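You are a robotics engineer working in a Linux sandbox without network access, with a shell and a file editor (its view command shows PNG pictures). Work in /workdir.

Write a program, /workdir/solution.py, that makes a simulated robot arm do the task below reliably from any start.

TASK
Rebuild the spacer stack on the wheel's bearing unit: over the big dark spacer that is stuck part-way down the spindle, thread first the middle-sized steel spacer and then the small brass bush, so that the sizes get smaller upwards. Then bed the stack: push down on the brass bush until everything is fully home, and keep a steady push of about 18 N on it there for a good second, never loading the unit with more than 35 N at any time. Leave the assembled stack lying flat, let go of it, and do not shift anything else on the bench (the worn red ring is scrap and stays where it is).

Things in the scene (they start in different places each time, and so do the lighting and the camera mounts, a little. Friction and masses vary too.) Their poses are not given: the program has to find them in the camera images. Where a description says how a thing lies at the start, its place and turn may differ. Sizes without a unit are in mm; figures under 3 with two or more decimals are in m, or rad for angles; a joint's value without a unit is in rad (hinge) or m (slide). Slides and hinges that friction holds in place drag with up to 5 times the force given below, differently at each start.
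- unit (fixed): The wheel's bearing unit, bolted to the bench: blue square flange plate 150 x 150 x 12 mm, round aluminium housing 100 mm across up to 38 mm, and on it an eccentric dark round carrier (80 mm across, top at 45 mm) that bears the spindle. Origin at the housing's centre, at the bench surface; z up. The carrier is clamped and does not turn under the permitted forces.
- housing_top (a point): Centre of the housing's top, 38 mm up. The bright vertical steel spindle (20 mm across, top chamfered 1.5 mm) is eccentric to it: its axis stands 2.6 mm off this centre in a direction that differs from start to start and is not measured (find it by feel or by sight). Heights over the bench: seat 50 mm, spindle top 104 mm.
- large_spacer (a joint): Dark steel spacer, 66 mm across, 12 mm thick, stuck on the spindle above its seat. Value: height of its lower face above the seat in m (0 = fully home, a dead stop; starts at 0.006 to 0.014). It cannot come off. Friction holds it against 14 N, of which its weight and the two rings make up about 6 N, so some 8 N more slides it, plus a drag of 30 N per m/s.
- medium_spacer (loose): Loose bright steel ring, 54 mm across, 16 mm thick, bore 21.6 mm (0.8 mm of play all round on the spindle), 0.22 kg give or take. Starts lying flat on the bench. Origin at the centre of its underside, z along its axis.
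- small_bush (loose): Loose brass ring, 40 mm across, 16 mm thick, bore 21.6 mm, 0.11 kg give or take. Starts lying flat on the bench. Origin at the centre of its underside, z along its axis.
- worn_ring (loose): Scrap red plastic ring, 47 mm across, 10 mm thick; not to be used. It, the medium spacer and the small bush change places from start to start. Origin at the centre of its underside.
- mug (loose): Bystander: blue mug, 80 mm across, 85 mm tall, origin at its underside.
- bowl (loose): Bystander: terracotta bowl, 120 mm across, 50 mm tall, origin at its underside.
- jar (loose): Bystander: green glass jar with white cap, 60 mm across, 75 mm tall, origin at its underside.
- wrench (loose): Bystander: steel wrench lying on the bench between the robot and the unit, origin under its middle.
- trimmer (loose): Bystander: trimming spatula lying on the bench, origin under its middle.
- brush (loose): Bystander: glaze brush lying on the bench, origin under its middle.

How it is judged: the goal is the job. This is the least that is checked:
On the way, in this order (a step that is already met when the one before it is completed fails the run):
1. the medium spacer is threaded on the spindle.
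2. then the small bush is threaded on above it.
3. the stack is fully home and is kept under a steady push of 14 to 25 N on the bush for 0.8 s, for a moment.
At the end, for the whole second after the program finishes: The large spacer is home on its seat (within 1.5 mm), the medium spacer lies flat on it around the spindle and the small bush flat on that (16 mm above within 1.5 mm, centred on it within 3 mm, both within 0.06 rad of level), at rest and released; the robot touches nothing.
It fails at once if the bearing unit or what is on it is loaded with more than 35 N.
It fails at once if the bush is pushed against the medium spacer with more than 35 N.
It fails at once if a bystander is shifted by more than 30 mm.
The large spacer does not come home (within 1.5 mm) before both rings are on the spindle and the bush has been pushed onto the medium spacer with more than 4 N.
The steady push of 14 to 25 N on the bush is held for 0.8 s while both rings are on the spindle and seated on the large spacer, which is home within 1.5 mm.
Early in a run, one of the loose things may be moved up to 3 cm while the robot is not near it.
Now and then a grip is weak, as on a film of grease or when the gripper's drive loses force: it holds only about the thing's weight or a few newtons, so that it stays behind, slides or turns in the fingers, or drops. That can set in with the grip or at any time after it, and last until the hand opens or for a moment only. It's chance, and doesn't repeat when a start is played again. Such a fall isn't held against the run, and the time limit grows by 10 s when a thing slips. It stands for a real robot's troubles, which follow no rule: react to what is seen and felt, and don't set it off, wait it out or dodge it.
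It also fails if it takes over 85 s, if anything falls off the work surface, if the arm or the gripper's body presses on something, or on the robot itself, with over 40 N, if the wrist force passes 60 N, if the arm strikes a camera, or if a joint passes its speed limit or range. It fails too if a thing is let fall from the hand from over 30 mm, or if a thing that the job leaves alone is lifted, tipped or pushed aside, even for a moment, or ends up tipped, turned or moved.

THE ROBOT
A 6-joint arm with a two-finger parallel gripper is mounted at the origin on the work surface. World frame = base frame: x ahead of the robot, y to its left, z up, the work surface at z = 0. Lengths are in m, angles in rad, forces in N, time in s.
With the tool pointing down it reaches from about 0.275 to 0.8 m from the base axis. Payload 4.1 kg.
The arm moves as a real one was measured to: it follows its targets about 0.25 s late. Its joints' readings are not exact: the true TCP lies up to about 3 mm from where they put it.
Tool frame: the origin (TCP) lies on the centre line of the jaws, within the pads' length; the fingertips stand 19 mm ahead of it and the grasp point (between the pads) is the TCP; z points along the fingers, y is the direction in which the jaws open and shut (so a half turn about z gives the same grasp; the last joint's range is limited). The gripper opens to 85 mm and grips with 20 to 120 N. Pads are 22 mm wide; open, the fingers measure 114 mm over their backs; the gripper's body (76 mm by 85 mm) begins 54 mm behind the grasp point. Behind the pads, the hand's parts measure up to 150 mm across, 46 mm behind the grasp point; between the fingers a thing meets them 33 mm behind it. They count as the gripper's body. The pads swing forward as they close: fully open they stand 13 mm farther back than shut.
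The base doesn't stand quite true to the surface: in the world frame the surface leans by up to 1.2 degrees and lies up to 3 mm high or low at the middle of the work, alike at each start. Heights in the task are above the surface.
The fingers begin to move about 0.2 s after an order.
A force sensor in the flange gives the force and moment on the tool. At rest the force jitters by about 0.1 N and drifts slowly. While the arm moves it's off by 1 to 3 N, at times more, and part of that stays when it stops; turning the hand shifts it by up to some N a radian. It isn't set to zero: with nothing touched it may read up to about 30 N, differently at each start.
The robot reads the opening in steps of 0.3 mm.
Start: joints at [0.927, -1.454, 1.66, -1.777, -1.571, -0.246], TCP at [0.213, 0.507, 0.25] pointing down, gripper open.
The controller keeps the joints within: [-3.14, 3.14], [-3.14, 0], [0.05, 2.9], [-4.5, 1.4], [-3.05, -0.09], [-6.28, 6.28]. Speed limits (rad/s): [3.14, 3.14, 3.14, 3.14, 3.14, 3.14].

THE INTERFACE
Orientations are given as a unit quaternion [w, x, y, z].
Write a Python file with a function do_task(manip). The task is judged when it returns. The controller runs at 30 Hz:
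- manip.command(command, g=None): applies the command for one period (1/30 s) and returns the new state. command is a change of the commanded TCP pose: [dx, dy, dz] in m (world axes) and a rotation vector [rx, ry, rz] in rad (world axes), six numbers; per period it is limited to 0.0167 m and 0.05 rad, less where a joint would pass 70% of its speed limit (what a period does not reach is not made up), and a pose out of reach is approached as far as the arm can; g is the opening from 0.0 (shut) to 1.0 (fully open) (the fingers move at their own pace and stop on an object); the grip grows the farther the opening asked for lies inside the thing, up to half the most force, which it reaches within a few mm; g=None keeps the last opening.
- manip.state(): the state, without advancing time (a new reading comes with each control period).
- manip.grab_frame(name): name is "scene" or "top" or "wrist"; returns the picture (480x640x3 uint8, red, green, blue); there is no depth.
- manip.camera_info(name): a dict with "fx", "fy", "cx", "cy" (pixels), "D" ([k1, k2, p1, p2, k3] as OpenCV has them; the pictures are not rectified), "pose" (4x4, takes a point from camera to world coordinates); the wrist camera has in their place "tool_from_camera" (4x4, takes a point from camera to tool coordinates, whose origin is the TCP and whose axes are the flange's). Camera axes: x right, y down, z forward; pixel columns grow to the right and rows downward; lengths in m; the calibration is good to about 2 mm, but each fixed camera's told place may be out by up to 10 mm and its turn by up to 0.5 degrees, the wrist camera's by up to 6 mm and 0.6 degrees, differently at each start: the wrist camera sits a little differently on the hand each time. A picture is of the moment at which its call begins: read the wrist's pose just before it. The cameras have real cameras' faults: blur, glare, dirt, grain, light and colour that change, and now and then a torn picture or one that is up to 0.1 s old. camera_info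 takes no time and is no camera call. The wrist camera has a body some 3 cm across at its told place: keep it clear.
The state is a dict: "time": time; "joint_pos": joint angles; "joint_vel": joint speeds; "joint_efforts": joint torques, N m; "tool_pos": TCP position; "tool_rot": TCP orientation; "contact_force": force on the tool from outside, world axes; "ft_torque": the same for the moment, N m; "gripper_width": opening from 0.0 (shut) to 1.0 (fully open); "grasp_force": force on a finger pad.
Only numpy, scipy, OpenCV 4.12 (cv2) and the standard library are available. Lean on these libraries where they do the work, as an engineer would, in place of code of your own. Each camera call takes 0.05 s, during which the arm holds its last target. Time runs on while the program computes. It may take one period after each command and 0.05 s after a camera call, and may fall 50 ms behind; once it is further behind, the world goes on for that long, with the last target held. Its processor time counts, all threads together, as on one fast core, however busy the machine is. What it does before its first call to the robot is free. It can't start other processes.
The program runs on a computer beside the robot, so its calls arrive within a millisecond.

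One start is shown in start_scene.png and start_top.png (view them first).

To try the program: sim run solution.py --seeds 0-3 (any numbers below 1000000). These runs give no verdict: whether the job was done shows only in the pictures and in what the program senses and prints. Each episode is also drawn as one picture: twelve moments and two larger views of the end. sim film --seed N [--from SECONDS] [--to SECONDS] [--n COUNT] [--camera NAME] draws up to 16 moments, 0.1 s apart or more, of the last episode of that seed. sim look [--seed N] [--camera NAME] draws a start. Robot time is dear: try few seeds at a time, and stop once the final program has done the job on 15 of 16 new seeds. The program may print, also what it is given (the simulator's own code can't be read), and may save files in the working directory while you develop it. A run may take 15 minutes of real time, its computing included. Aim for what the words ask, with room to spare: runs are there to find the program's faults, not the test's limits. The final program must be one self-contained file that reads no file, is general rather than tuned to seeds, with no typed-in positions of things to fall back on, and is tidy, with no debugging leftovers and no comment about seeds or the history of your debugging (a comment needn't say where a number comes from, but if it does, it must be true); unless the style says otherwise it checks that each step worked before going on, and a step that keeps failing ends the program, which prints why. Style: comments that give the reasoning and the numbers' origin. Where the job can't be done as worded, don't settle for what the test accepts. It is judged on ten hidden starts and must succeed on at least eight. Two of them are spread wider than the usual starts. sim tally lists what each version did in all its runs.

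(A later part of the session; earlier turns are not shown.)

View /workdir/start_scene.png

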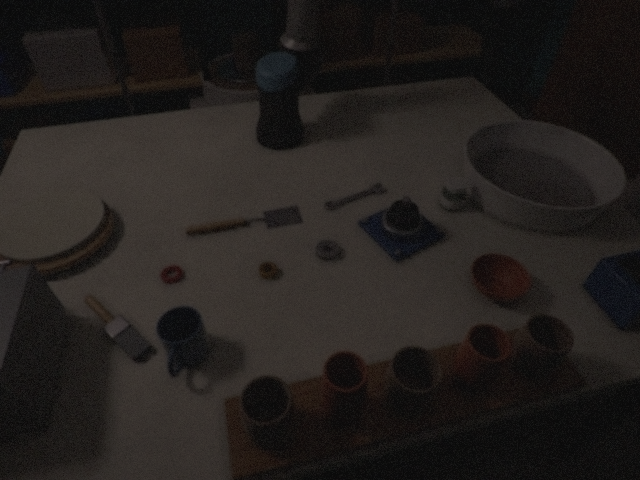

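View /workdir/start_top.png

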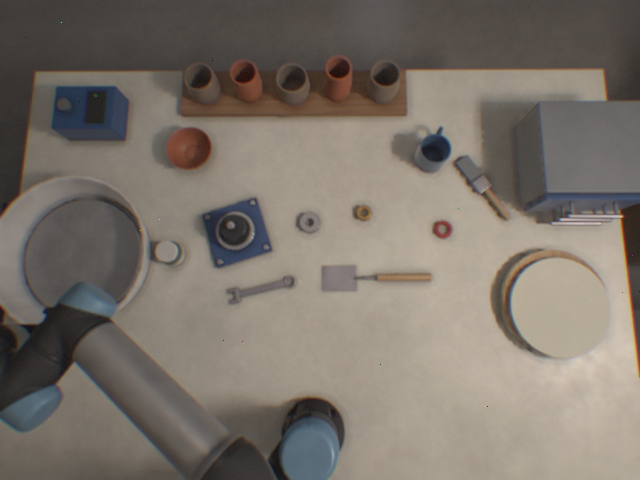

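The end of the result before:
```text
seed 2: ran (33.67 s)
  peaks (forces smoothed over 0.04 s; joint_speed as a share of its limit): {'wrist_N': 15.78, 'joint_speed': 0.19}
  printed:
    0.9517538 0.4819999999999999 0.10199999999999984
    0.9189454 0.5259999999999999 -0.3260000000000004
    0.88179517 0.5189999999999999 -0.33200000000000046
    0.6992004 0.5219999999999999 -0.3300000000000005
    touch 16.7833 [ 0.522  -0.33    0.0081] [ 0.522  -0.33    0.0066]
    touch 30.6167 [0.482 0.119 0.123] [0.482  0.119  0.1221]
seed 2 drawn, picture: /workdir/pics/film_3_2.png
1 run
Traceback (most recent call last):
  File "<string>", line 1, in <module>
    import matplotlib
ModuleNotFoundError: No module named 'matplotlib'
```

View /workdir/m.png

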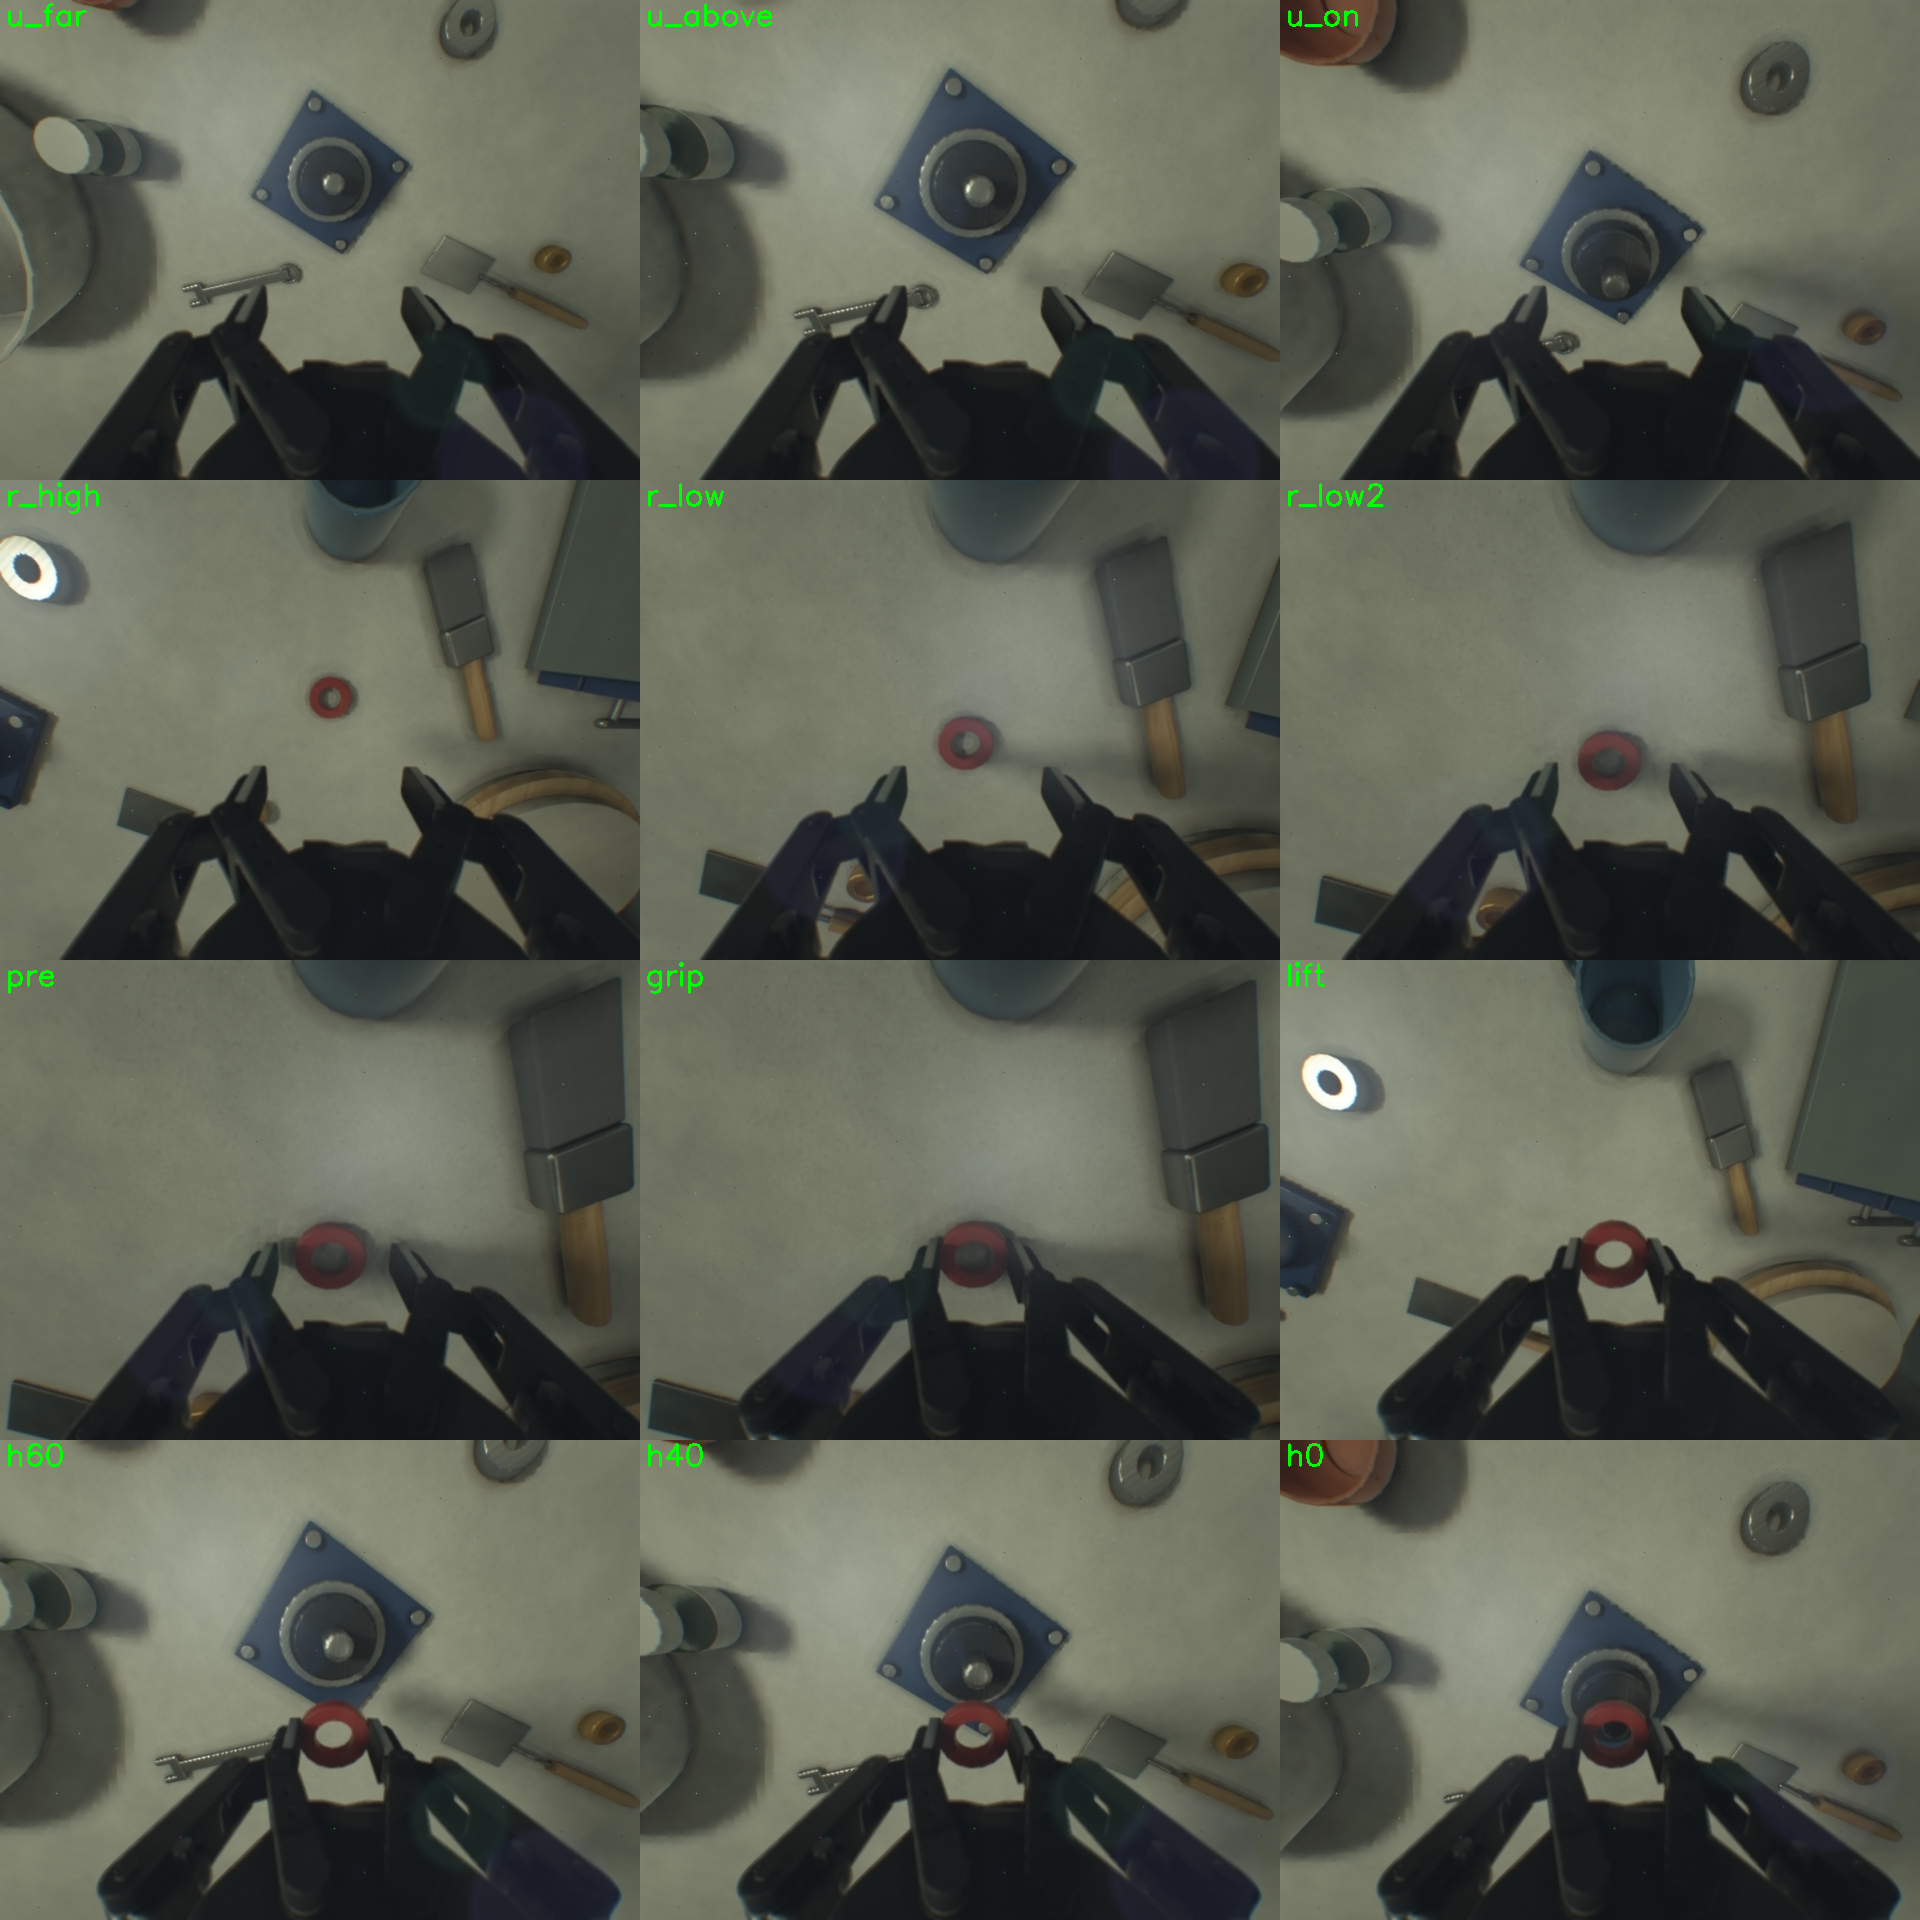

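```bash
cd /workdir; python3 -c "
import pickle,cv2,numpy as np
np.set_printoptions(precision=2,suppress=True,linewidth=200)
log,pics=pickle.load(open('d/p1.pkl','rb'))
for k,(p,s) in enumerate(log):
    t=s['time']
    if 16.5<t<17.4 or 30.3<t<31.5 or 17.8<t<18.7 and k%2 or k%12==0: print(f'{t:.2f}',p*1e3,(s['tool_pos']-p)*1e3,s['contact_force'],s['ft_torque'],round(s['gripper_width']*85,1),round(s['grasp_force'],1))
im=[cv2.resize(np.mean(p[4],0)[130:350,230:440,::-1].astype(np.uint8),None,fx=3,fy=3,interpolation=cv2.INTER_CUBIC) for p in [pics[i] for i in (2,3,10,11,7,12)]]
cv2.imwrite('m.png',cv2.convertScaleAbs(np.vstack([np.hstack(im[i:i+3]) for i in range(0,6,3)]),alpha=1.6))
"
```

View /workdir/m.png

View /workdir/pics/film_3_2.png

```text
0.18 [213.11 506.9  250.28] [-0.07  0.14  0.02] [ -0.43  -2.9  -11.12] [ 0.1   0.15 -0.04] 85.0 0.0
0.58 [224.31 484.11 247.45] [-7.93 16.21  2.  ] [  0.24  -2.23 -11.12] [ 0.15  0.17 -0.03] 85.0 0.0
0.98 [252.57 426.57 240.31] [-17.35  36.21   4.62] [-1.   -2.53 -9.85] [ 0.16  0.16 -0.04] 85.0 0.0
1.38 [292.44 345.41 230.23] [-23.21  49.56   6.43] [ -0.64  -3.49 -13.17] [ 0.16  0.13 -0.03] 85.0 0.0
1.78 [336.19 256.33 219.17] [-24.65  53.43   6.84] [ -1.03  -3.03 -12.38] [ 0.18  0.07 -0.04] 85.0 0.0
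2.18 [375.36 176.59 209.26] [-21.62  47.11   5.87] [ -0.87  -1.26 -11.44] [ 0.17  0.02 -0.04] 85.0 0.0
2.58 [402.38 121.59 202.43] [-14.54  31.51   3.85] [ -2.17  -3.68 -11.16] [ 0.17 -0.03 -0.04] 85.0 0.0
2.98 [412. 102. 200.] [-4.48  9.64  1.22] [ -1.82  -4.36 -11.49] [ 0.17 -0.05 -0.02] 85.0 0.0
3.38 [412. 102. 200.] [-0.22  0.5   0.06] [ -1.65  -4.09 -10.98] [ 0.2  -0.03 -0.02] 85.0 0.0
3.93 [412.  102.  167.5] [ 0.17  0.   29.79] [-1.71 -3.59 -9.77] [ 0.19 -0.04 -0.02] 85.0 0.0
4.33 [412. 102. 135.] [ 0.31 -0.03  9.63] [ -0.9   -3.94 -12.  ] [ 0.21 -0.03 -0.02] 85.0 0.0
4.73 [412. 102. 135.] [0.02 0.   0.42] [ -1.5   -4.   -10.54] [ 0.2  -0.04 -0.02] 85.0 0.0
5.28 [480.98 102.   135.  ] [-40.79  -0.04   0.64] [ -2.5   -3.82 -11.32] [ 0.2  -0.02 -0.04] 85.0 0.0
5.68 [482. 102. 135.] [-2.75 -0.03  0.12] [ -1.77  -4.46 -11.32] [ 0.21 -0.07 -0.03] 85.0 0.0
6.23 [482.13  97.89 135.  ] [-0.15  3.89 -0.  ] [ -2.17  -3.77 -11.08] [ 0.22 -0.03 -0.02] 85.0 0.0
6.63 [483.5   56.06 135.  ] [-0.8  27.65  0.01] [ -2.95  -4.21 -11.26] [ 0.24 -0.04 -0.03] 85.0 0.0
7.03 [486.07 -22.41 135.  ] [-1.   48.65  0.01] [ -2.42  -2.65 -11.2 ] [ 0.23 -0.04 -0.04] 85.0 0.0
7.43 [ 489.27 -120.4   135.  ] [-0.81 59.34 -0.01] [ -2.19  -4.69 -10.41] [ 0.2  -0.04 -0.02] 85.0 0.0
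7.83 [ 492.42 -216.56  135.  ] [-0.59 57.1   0.14] [ -2.76  -6.17 -11.47] [ 0.19 -0.04 -0.02] 85.0 0.0
8.23 [ 494.82 -289.93  135.  ] [-0.51 42.26  0.17] [ -2.64  -3.82 -10.78] [ 0.16 -0.04 -0.04] 85.0 0.0
8.63 [ 495.95 -324.52  135.  ] [-0.3  18.21  0.05] [ -1.47  -4.94 -11.72] [ 0.15 -0.04 -0.02] 85.0 0.0
9.03 [ 496. -326.  135.] [-0.02  1.26  0.  ] [ -2.66  -3.86 -11.76] [ 0.2  -0.04 -0.03] 85.0 0.0
9.58 [ 498.51 -326.65  126.82] [-2.47  0.67  8.13] [ -2.19  -4.05 -11.24] [ 0.21 -0.03 -0.03] 85.0 0.0
9.98 [ 519. -332.   60.] [-8.7   1.91 29.77] [ -2.44  -4.07 -11.07] [ 0.19 -0.06 -0.02] 85.0 0.0
10.38 [ 519. -332.   60.] [-0.48  0.12  1.52] [ -2.42  -3.67 -11.03] [ 0.2  -0.05 -0.03] 85.0 0.0
10.93 [ 520.89 -330.74   44.26] [-1.57 -1.18 13.88] [ -2.17  -4.53 -11.03] [ 0.2  -0.04 -0.02] 81.5 0.0
11.33 [ 522. -330.   35.] [-0.38 -0.21  2.89] [ -2.65  -4.59 -11.64] [ 0.21 -0.04 -0.03] 72.3 0.0
11.88 [ 522. -330.   35.] [ 0.   -0.01  0.04] [ -1.9   -4.31 -11.19] [ 0.2  -0.04 -0.03] 72.3 0.0
12.28 [ 522.  -330.    33.6] [ 0.01 -0.    1.11] [ -1.85  -4.39 -10.92] [ 0.2  -0.03 -0.03] 72.3 0.0
12.68 [ 522.  -330.    31.2] [ 0.   -0.    1.43] [ -2.44  -4.43 -10.61] [ 0.2  -0.04 -0.03] 72.3 0.0
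13.08 [ 522.  -330.    28.8] [0.   0.   1.44] [ -1.85  -4.2  -11.45] [ 0.2  -0.03 -0.03] 72.3 0.0
13.48 [ 522.  -330.    26.4] [-0.    0.    1.45] [ -2.57  -4.33 -10.89] [ 0.2  -0.04 -0.04] 72.3 0.0
13.88 [ 522. -330.   24.] [0.01 0.   1.45] [ -1.67  -3.91 -11.4 ] [ 0.2  -0.04 -0.02] 72.3 0.0
14.28 [ 522.  -330.    21.6] [ 0.   -0.    1.45] [ -2.    -3.85 -11.53] [ 0.2  -0.04 -0.02] 72.3 0.0
14.68 [ 522.  -330.    19.2] [0.   0.01 1.45] [ -1.77  -3.95 -11.17] [ 0.2  -0.03 -0.02] 72.3 0.0
15.08 [ 522.  -330.    16.8] [0.01 0.   1.45] [ -2.75  -3.43 -11.08] [ 0.2  -0.04 -0.04] 72.3 0.0
15.48 [ 522.  -330.    14.4] [0.   0.   1.45] [-2.22 -3.83 -9.97] [ 0.18 -0.03 -0.03] 72.3 0.0
15.88 [ 522. -330.   12.] [0.   0.   1.45] [ -2.13  -3.33 -10.91] [ 0.19 -0.04 -0.03] 72.3 0.0
16.28 [ 522.  -330.     9.6] [0.01 0.01 1.45] [ -1.52  -4.22 -11.33] [ 0.2  -0.04 -0.02] 72.3 0.0
16.52 [ 522.  -330.     8.2] [0.   0.01 1.45] [ -1.72  -4.25 -11.11] [ 0.2  -0.04 -0.02] 72.3 0.0
16.55 [ 522. -330.    8.] [0.   0.   1.45] [ -1.5  -4.2 -11. ] [ 0.2  -0.03 -0.02] 72.3 0.0
16.58 [ 522.  -330.     7.8] [0.   0.01 1.45] [ -2.1   -3.77 -10.98] [ 0.2  -0.04 -0.03] 72.3 0.0
16.62 [ 522.  -330.     7.6] [-0.    0.    1.44] [ -2.58  -3.6  -11.35] [ 0.19 -0.04 -0.03] 72.3 0.0
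16.65 [ 522.  -330.     7.4] [-0.    0.    1.45] [ -2.1   -4.   -11.05] [ 0.2  -0.04 -0.03] 72.3 0.0
16.68 [ 522.  -330.     7.2] [0.   0.01 1.45] [ -2.35  -4.09 -11.53] [ 0.2  -0.04 -0.03] 72.3 0.0
16.72 [ 522. -330.    7.] [0.01 0.   1.45] [ -2.02  -4.26 -11.23] [ 0.21 -0.03 -0.02] 72.3 0.0
16.75 [ 522.  -330.     6.8] [0.   0.01 1.45] [ -2.32  -4.42 -11.12] [ 0.2  -0.04 -0.03] 72.3 0.0
16.78 [ 522.  -330.     6.6] [ 0.01 -0.    1.47] [-3.86 -3.76 -6.34] [0.65 0.32 0.03] 72.3 2.6
16.82 [ 522.   -330.      6.74] [ 0.04 -0.01  1.28] [-5.89 -2.41 -2.46] [1.13 0.86 0.1 ] 72.3 4.4
16.85 [ 522.   -330.      7.13] [ 0.05 -0.02  0.84] [-7.08 -1.45  0.75] [1.5  1.24 0.15] 72.3 6.0
16.88 [ 522.   -330.      7.77] [ 0.07 -0.04  0.17] [-8.37 -0.84  3.15] [1.76 1.54 0.2 ] 72.3 7.1
16.92 [ 522.   -330.      8.59] [ 0.07 -0.04 -0.66] [-8.65 -0.51  3.88] [1.88 1.67 0.22] 72.3 7.5
16.95 [ 522.   -330.      9.55] [ 0.08 -0.04 -1.59] [-8.39 -0.69  2.5 ] [1.78 1.58 0.21] 72.3 6.9
16.98 [ 522.   -330.     10.59] [ 0.07 -0.03 -2.57] [-7.05 -1.38 -1.35] [1.39 1.22 0.16] 72.3 5.1
17.02 [ 522.   -330.     11.62] [ 0.03 -0.01 -3.52] [-4.57 -2.73 -6.89] [0.82 0.64 0.09] 72.3 2.3
17.05 [ 522.   -330.     12.58] [ 0.01  0.   -4.34] [ -2.22  -4.38 -11.66] [ 0.21 -0.04 -0.03] 72.3 0.0
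17.08 [ 522.  -330.    13.4] [-0.01  0.02 -4.89] [ -2.24  -3.58 -11.44] [ 0.21 -0.04 -0.03] 72.3 0.0
17.12 [ 522.   -330.     14.04] [-0.01  0.02 -5.05] [ -2.1   -3.39 -11.56] [ 0.2  -0.04 -0.03] 72.3 0.0
17.15 [ 522.   -330.     14.44] [-0.02  0.02 -4.85] [ -2.87  -3.84 -11.83] [ 0.21 -0.04 -0.04] 72.3 0.0
17.18 [ 522.   -330.     14.57] [-0.01  0.01 -4.31] [ -3.04  -4.36 -11.76] [ 0.21 -0.04 -0.04] 72.3 0.0
17.22 [ 522.   -330.     14.57] [-0.    0.   -3.63] [ -2.38  -3.62 -11.52] [ 0.2  -0.04 -0.03] 72.3 0.0
17.25 [ 522.   -330.     14.57] [ 0.01 -0.   -2.97] [ -1.94  -4.07 -11.6 ] [ 0.21 -0.04 -0.04] 72.3 0.0
17.28 [ 522.   -330.     14.57] [ 0.02 -0.01 -2.39] [ -2.    -4.03 -11.22] [ 0.2  -0.04 -0.03] 72.3 0.0
17.32 [ 522.   -330.     14.57] [ 0.03 -0.02 -1.89] [ -2.13  -3.56 -11.13] [ 0.2  -0.04 -0.03] 72.3 0.0
17.35 [ 522.   -330.     14.57] [ 0.03 -0.02 -1.49] [ -2.31  -3.26 -11.19] [ 0.2  -0.04 -0.03] 72.3 0.0
17.38 [ 522.   -330.     14.57] [ 0.02 -0.01 -1.16] [ -2.52  -3.63 -11.36] [ 0.2  -0.04 -0.03] 72.3 0.0
17.48 [ 522.   -330.     14.57] [ 0.02 -0.01 -0.54] [ -1.92  -3.99 -12.27] [ 0.21 -0.03 -0.03] 72.3 0.0
17.87 [ 522.   -330.     14.57] [ 0.01  0.01 -0.02] [ -1.71  -3.95 -11.91] [ 0.21 -0.04 -0.03] 68.8 0.0
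17.93 [ 522.   -330.     14.57] [ 0.01  0.01 -0.01] [ -2.19  -4.1  -11.67] [ 0.2  -0.03 -0.03] 59.2 0.0
18.00 [ 522.   -330.     14.57] [ 0.    0.02 -0.01] [ -2.07  -4.49 -11.76] [ 0.17 -0.02 -0.02] 49.4 0.0
18.03 [ 522.   -330.     14.57] [ 0.04 -0.04  0.08] [-7.25 -0.15 12.62] [ 1.53  1.3  -0.06] 44.6 41.8
18.07 [ 522.   -330.     14.57] [ 0.29 -0.25  0.58] [-3.17 -3.07 -3.93] [ 0.58  0.29 -0.03] 43.6 60.0
18.13 [ 522.   -330.     14.57] [ 0.29 -0.25  0.61] [-2.89 -3.22 -3.98] [ 0.47  0.17 -0.02] 43.6 59.9
18.20 [ 522.   -330.     14.57] [ 0.29 -0.25  0.6 ] [-3.02 -3.31 -3.87] [ 0.47  0.17 -0.02] 43.6 59.9
18.27 [ 522.   -330.     14.57] [ 0.28 -0.26  0.6 ] [-3.11 -3.19 -3.94] [ 0.47  0.16 -0.02] 43.6 59.9
18.33 [ 522.   -330.     14.57] [ 0.28 -0.25  0.6 ] [-2.92 -3.16 -4.02] [ 0.47  0.16 -0.02] 43.6 59.9
18.40 [ 522.   -330.     14.57] [ 0.28 -0.25  0.6 ] [-2.72 -3.16 -4.02] [ 0.46  0.17 -0.02] 43.6 59.9
18.43 [ 522.   -330.     14.57] [ 0.28 -0.25  0.6 ] [-2.79 -3.3  -3.81] [ 0.47  0.16 -0.02] 43.6 59.9
18.47 [ 522.   -330.     14.57] [ 0.28 -0.25  0.6 ] [-2.92 -3.21 -3.49] [ 0.47  0.16 -0.02] 43.6 59.9
18.53 [ 522.   -330.     14.57] [ 0.29 -0.25  0.6 ] [-2.84 -3.34 -4.04] [ 0.46  0.16 -0.02] 43.6 59.9
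18.60 [ 522.   -330.     14.57] [ 0.28 -0.25  0.6 ] [-2.76 -3.17 -4.18] [ 0.47  0.16 -0.02] 43.6 59.9
18.98 [ 522.   -330.     32.92] [ -0.04   0.03 -16.93] [ -2.51  -3.21 -12.8 ] [ 0.2  -0.03 -0.03] 43.6 61.0
19.38 [ 522.   -330.    125.45] [  0.48  -0.49 -54.41] [ -1.4   -4.04 -13.42] [ 0.21 -0.04 -0.02] 43.6 61.0
19.78 [ 522. -330.  150.] [ 0.43 -0.4  -9.5 ] [ -2.35  -4.36 -10.7 ] [ 0.2  -0.04 -0.02] 43.6 61.0
20.18 [ 522. -330.  150.] [ 0.02 -0.   -0.43] [ -2.82  -3.88 -12.1 ] [ 0.22 -0.04 -0.04] 43.6 61.0
20.73 [ 517.73 -311.55  149.36] [  3.24 -14.13   0.4 ] [ -2.73  -4.43 -11.95] [ 0.17 -0.06 -0.04] 43.6 61.0
21.13 [ 504.22 -253.19  147.33] [  8.77 -36.94   1.34] [ -2.63  -5.25 -11.7 ] [ 0.17 -0.05 -0.03] 43.6 61.0
21.53 [ 484.18 -166.61  144.33] [ 12.95 -52.7    2.1 ] [ -1.66  -4.38 -11.92] [ 0.18 -0.04 -0.02] 43.6 61.0
21.93 [461.67 -69.36 140.95] [ 14.61 -57.69   2.34] [ -1.71  -5.52 -11.75] [ 0.22 -0.04 -0.02] 43.6 61.0
22.33 [441.25  18.84 137.89] [ 13.13 -51.12   1.96] [ -1.43  -4.2  -10.76] [ 0.22 -0.03 -0.02] 43.6 61.0
22.73 [427.07  80.1  135.76] [  8.78 -34.38   1.24] [ -2.74  -4.03 -11.35] [ 0.25 -0.03 -0.03] 43.6 61.0
23.13 [422. 102. 135.] [  2.67 -10.56   0.37] [ -2.7   -4.51 -10.55] [ 0.25 -0.03 -0.02] 43.6 61.0
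23.53 [422. 102. 135.] [ 0.12 -0.53  0.  ] [ -2.04  -4.55 -11.29] [ 0.2  -0.04 -0.04] 43.6 61.0
24.08 [432. 102. 135.] [-9.17  0.01 -0.01] [ -2.5   -4.3  -10.91] [ 0.2   0.01 -0.03] 43.6 61.0
24.48 [442. 102. 135.] [-3.08 -0.01  0.01] [ -2.36  -3.93 -11.24] [ 0.21 -0.07 -0.03] 43.6 61.0
24.88 [442. 102. 135.] [-0.15  0.   -0.02] [ -2.43  -4.22 -11.18] [ 0.2  -0.04 -0.04] 43.6 61.0
25.43 [482. 102. 135.] [-22.13  -0.     0.23] [ -2.78  -4.14 -11.81] [ 0.21 -0.04 -0.04] 43.6 61.0
25.83 [482. 102. 135.] [-1.35 -0.01 -0.01] [ -2.04  -4.03 -11.46] [ 0.2  -0.05 -0.03] 43.6 61.0
26.38 [482.  110.5 135. ] [-0.03 -7.77 -0.02] [ -2.52  -4.82 -11.77] [ 0.18 -0.05 -0.03] 43.6 61.0
26.78 [482. 119. 135.] [ 0.   -2.58 -0.02] [ -2.3   -4.33 -10.9 ] [ 0.21 -0.05 -0.03] 43.6 61.0
27.18 [482. 119. 135.] [-0.02 -0.1  -0.02] [ -2.29  -4.29 -11.6 ] [ 0.21 -0.04 -0.03] 43.6 61.0
27.58 [482.  119.  134.2] [-0.01  0.    0.66] [ -2.39  -4.54 -11.91] [ 0.21 -0.05 -0.04] 43.6 61.0
27.98 [482.  119.  132.6] [-0.02  0.    0.93] [ -1.89  -3.95 -11.58] [ 0.2  -0.04 -0.03] 43.6 61.0
28.38 [482. 119. 131.] [-0.01  0.    0.94] [ -1.96  -3.98 -11.32] [ 0.21 -0.04 -0.02] 43.6 61.0
28.78 [482.  119.  129.4] [-0.02  0.01  0.94] [ -1.49  -4.34 -11.01] [ 0.21 -0.04 -0.02] 43.6 61.0
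29.18 [482.  119.  127.8] [-0.02  0.    0.94] [ -2.    -4.53 -11.04] [ 0.2  -0.04 -0.02] 43.6 61.0
29.58 [482.  119.  126.2] [-0.02  0.    0.95] [ -2.57  -4.01 -11.1 ] [ 0.19 -0.04 -0.03] 43.6 61.0
29.98 [482.  119.  124.6] [-0.02  0.    0.95] [ -2.55  -4.69 -11.46] [ 0.2  -0.04 -0.03] 43.6 61.0
30.32 [482.   119.   123.27] [-0.02  0.    0.95] [ -2.13  -4.   -11.41] [ 0.2  -0.04 -0.03] 43.6 61.0
30.35 [482.   119.   123.13] [-0.01  0.01  0.95] [ -2.3   -3.97 -10.92] [ 0.19 -0.04 -0.03] 43.6 61.0
30.38 [482. 119. 123.] [-0.02  0.01  0.94] [ -2.2   -4.06 -11.46] [ 0.2  -0.03 -0.03] 43.6 61.0
30.42 [482.   119.   122.87] [-0.01  0.    0.95] [ -2.23  -3.91 -11.28] [ 0.2  -0.04 -0.03] 43.6 61.0
30.45 [482.   119.   122.73] [-0.02  0.    0.94] [ -2.25  -4.21 -11.19] [ 0.2  -0.04 -0.03] 43.6 61.0
30.48 [482.  119.  122.6] [-0.02  0.01  0.94] [ -2.53  -4.33 -11.05] [ 0.21 -0.04 -0.03] 43.6 61.0
30.52 [482.   119.   122.47] [-0.02  0.    0.94] [ -2.34  -4.03 -11.35] [ 0.2  -0.04 -0.03] 43.6 61.0
30.55 [482.   119.   122.33] [-0.02  0.01  0.95] [ -2.25  -3.94 -11.57] [ 0.21 -0.04 -0.03] 43.6 61.0
30.58 [482.  119.  122.2] [-0.02  0.    0.94] [ -1.84  -4.09 -11.48] [ 0.21 -0.04 -0.03] 43.6 61.0
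30.62 [482.   119.   122.07] [0.   0.01 0.98] [-3.61 -4.01 -8.61] [ 0.17  0.21 -0.05] 43.6 61.3
30.65 [482.   119.   122.07] [ 0.06 -0.    0.93] [-3.89 -4.1  -6.87] [ 0.16  0.31 -0.05] 43.6 61.4
30.68 [482.   119.   122.07] [ 0.11 -0.    0.9 ] [-4.13 -4.   -5.21] [ 0.13  0.4  -0.05] 43.6 61.6
30.72 [482.   119.   122.07] [ 0.16 -0.    0.86] [-4.44 -4.22 -4.23] [ 0.12  0.48 -0.06] 43.6 61.7
30.75 [482.   119.   122.07] [ 0.2  -0.01  0.83] [-4.48 -3.98 -3.07] [ 0.09  0.6  -0.07] 43.6 61.8
30.78 [482.   119.   122.07] [ 0.23 -0.01  0.81] [-5.04 -3.91 -2.12] [ 0.08  0.7  -0.07] 43.6 61.9
30.82 [482.   119.   122.07] [ 0.25 -0.01  0.79] [-4.63 -4.08 -1.48] [ 0.05  0.67 -0.07] 43.6 62.0
30.85 [482.   119.   122.07] [ 0.28 -0.01  0.77] [-5.02 -3.87 -1.22] [ 0.06  0.73 -0.07] 43.6 62.0
30.88 [482.   119.   122.07] [ 0.3  -0.01  0.77] [-4.84 -3.99 -0.76] [ 0.05  0.76 -0.07] 43.6 62.1
30.92 [482.   119.   122.07] [ 0.31 -0.01  0.75] [-4.82 -4.23 -0.59] [ 0.04  0.71 -0.06] 43.6 62.1
30.95 [482.   119.   122.07] [ 0.33 -0.02  0.75] [-5.2  -4.12 -0.23] [ 0.04  0.82 -0.07] 43.6 62.1
30.98 [482.   119.   122.07] [ 0.33 -0.02  0.74] [-5.55 -4.25  0.31] [ 0.05  0.85 -0.08] 43.6 62.2
31.02 [482.   119.   122.07] [ 0.35 -0.01  0.74] [-5.05 -4.27  0.1 ] [ 0.04  0.8  -0.07] 43.6 62.2
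31.05 [482.   119.   122.07] [ 0.35 -0.02  0.74] [-5.39 -4.25  0.15] [ 0.03  0.82 -0.07] 43.6 62.2
31.08 [482.   119.   122.07] [ 0.35 -0.02  0.73] [-5.26 -4.14  0.46] [ 0.03  0.84 -0.08] 43.6 62.2
31.12 [482.   119.   122.07] [ 0.36 -0.02  0.73] [-5.23 -4.21  0.58] [ 0.03  0.85 -0.08] 43.6 62.2
31.15 [482.   119.   122.07] [ 0.35 -0.02  0.73] [-5.48 -3.86  0.68] [ 0.03  0.87 -0.08] 43.6 62.2
31.18 [482.   119.   122.07] [ 0.35 -0.02  0.73] [-5.58 -4.34  0.51] [ 0.02  0.87 -0.08] 43.6 62.2
31.22 [482.   119.   122.07] [ 0.35 -0.02  0.72] [-5.73 -4.07  0.61] [ 0.03  0.88 -0.09] 43.6 62.2
31.25 [482.   119.   122.07] [ 0.36 -0.02  0.73] [-5.39 -4.2   0.69] [ 0.03  0.88 -0.08] 43.6 62.2
31.28 [482.   119.   122.07] [ 0.35 -0.01  0.73] [-5.49 -4.13  0.55] [ 0.03  0.89 -0.08] 43.6 62.2
31.32 [482.   119.   122.07] [ 0.37 -0.02  0.73] [-5.07 -4.43  0.37] [ 0.03  0.8  -0.07] 43.6 62.2
31.73 [482.   119.   137.07] [ -0.08   0.01 -12.41] [ -2.14  -4.62 -11.71] [ 0.21 -0.03 -0.03] 43.6 61.0
32.13 [482.   119.   142.07] [ 0.06  0.01 -1.83] [ -2.33  -4.12 -12.03] [ 0.21 -0.04 -0.03] 43.6 61.0
```

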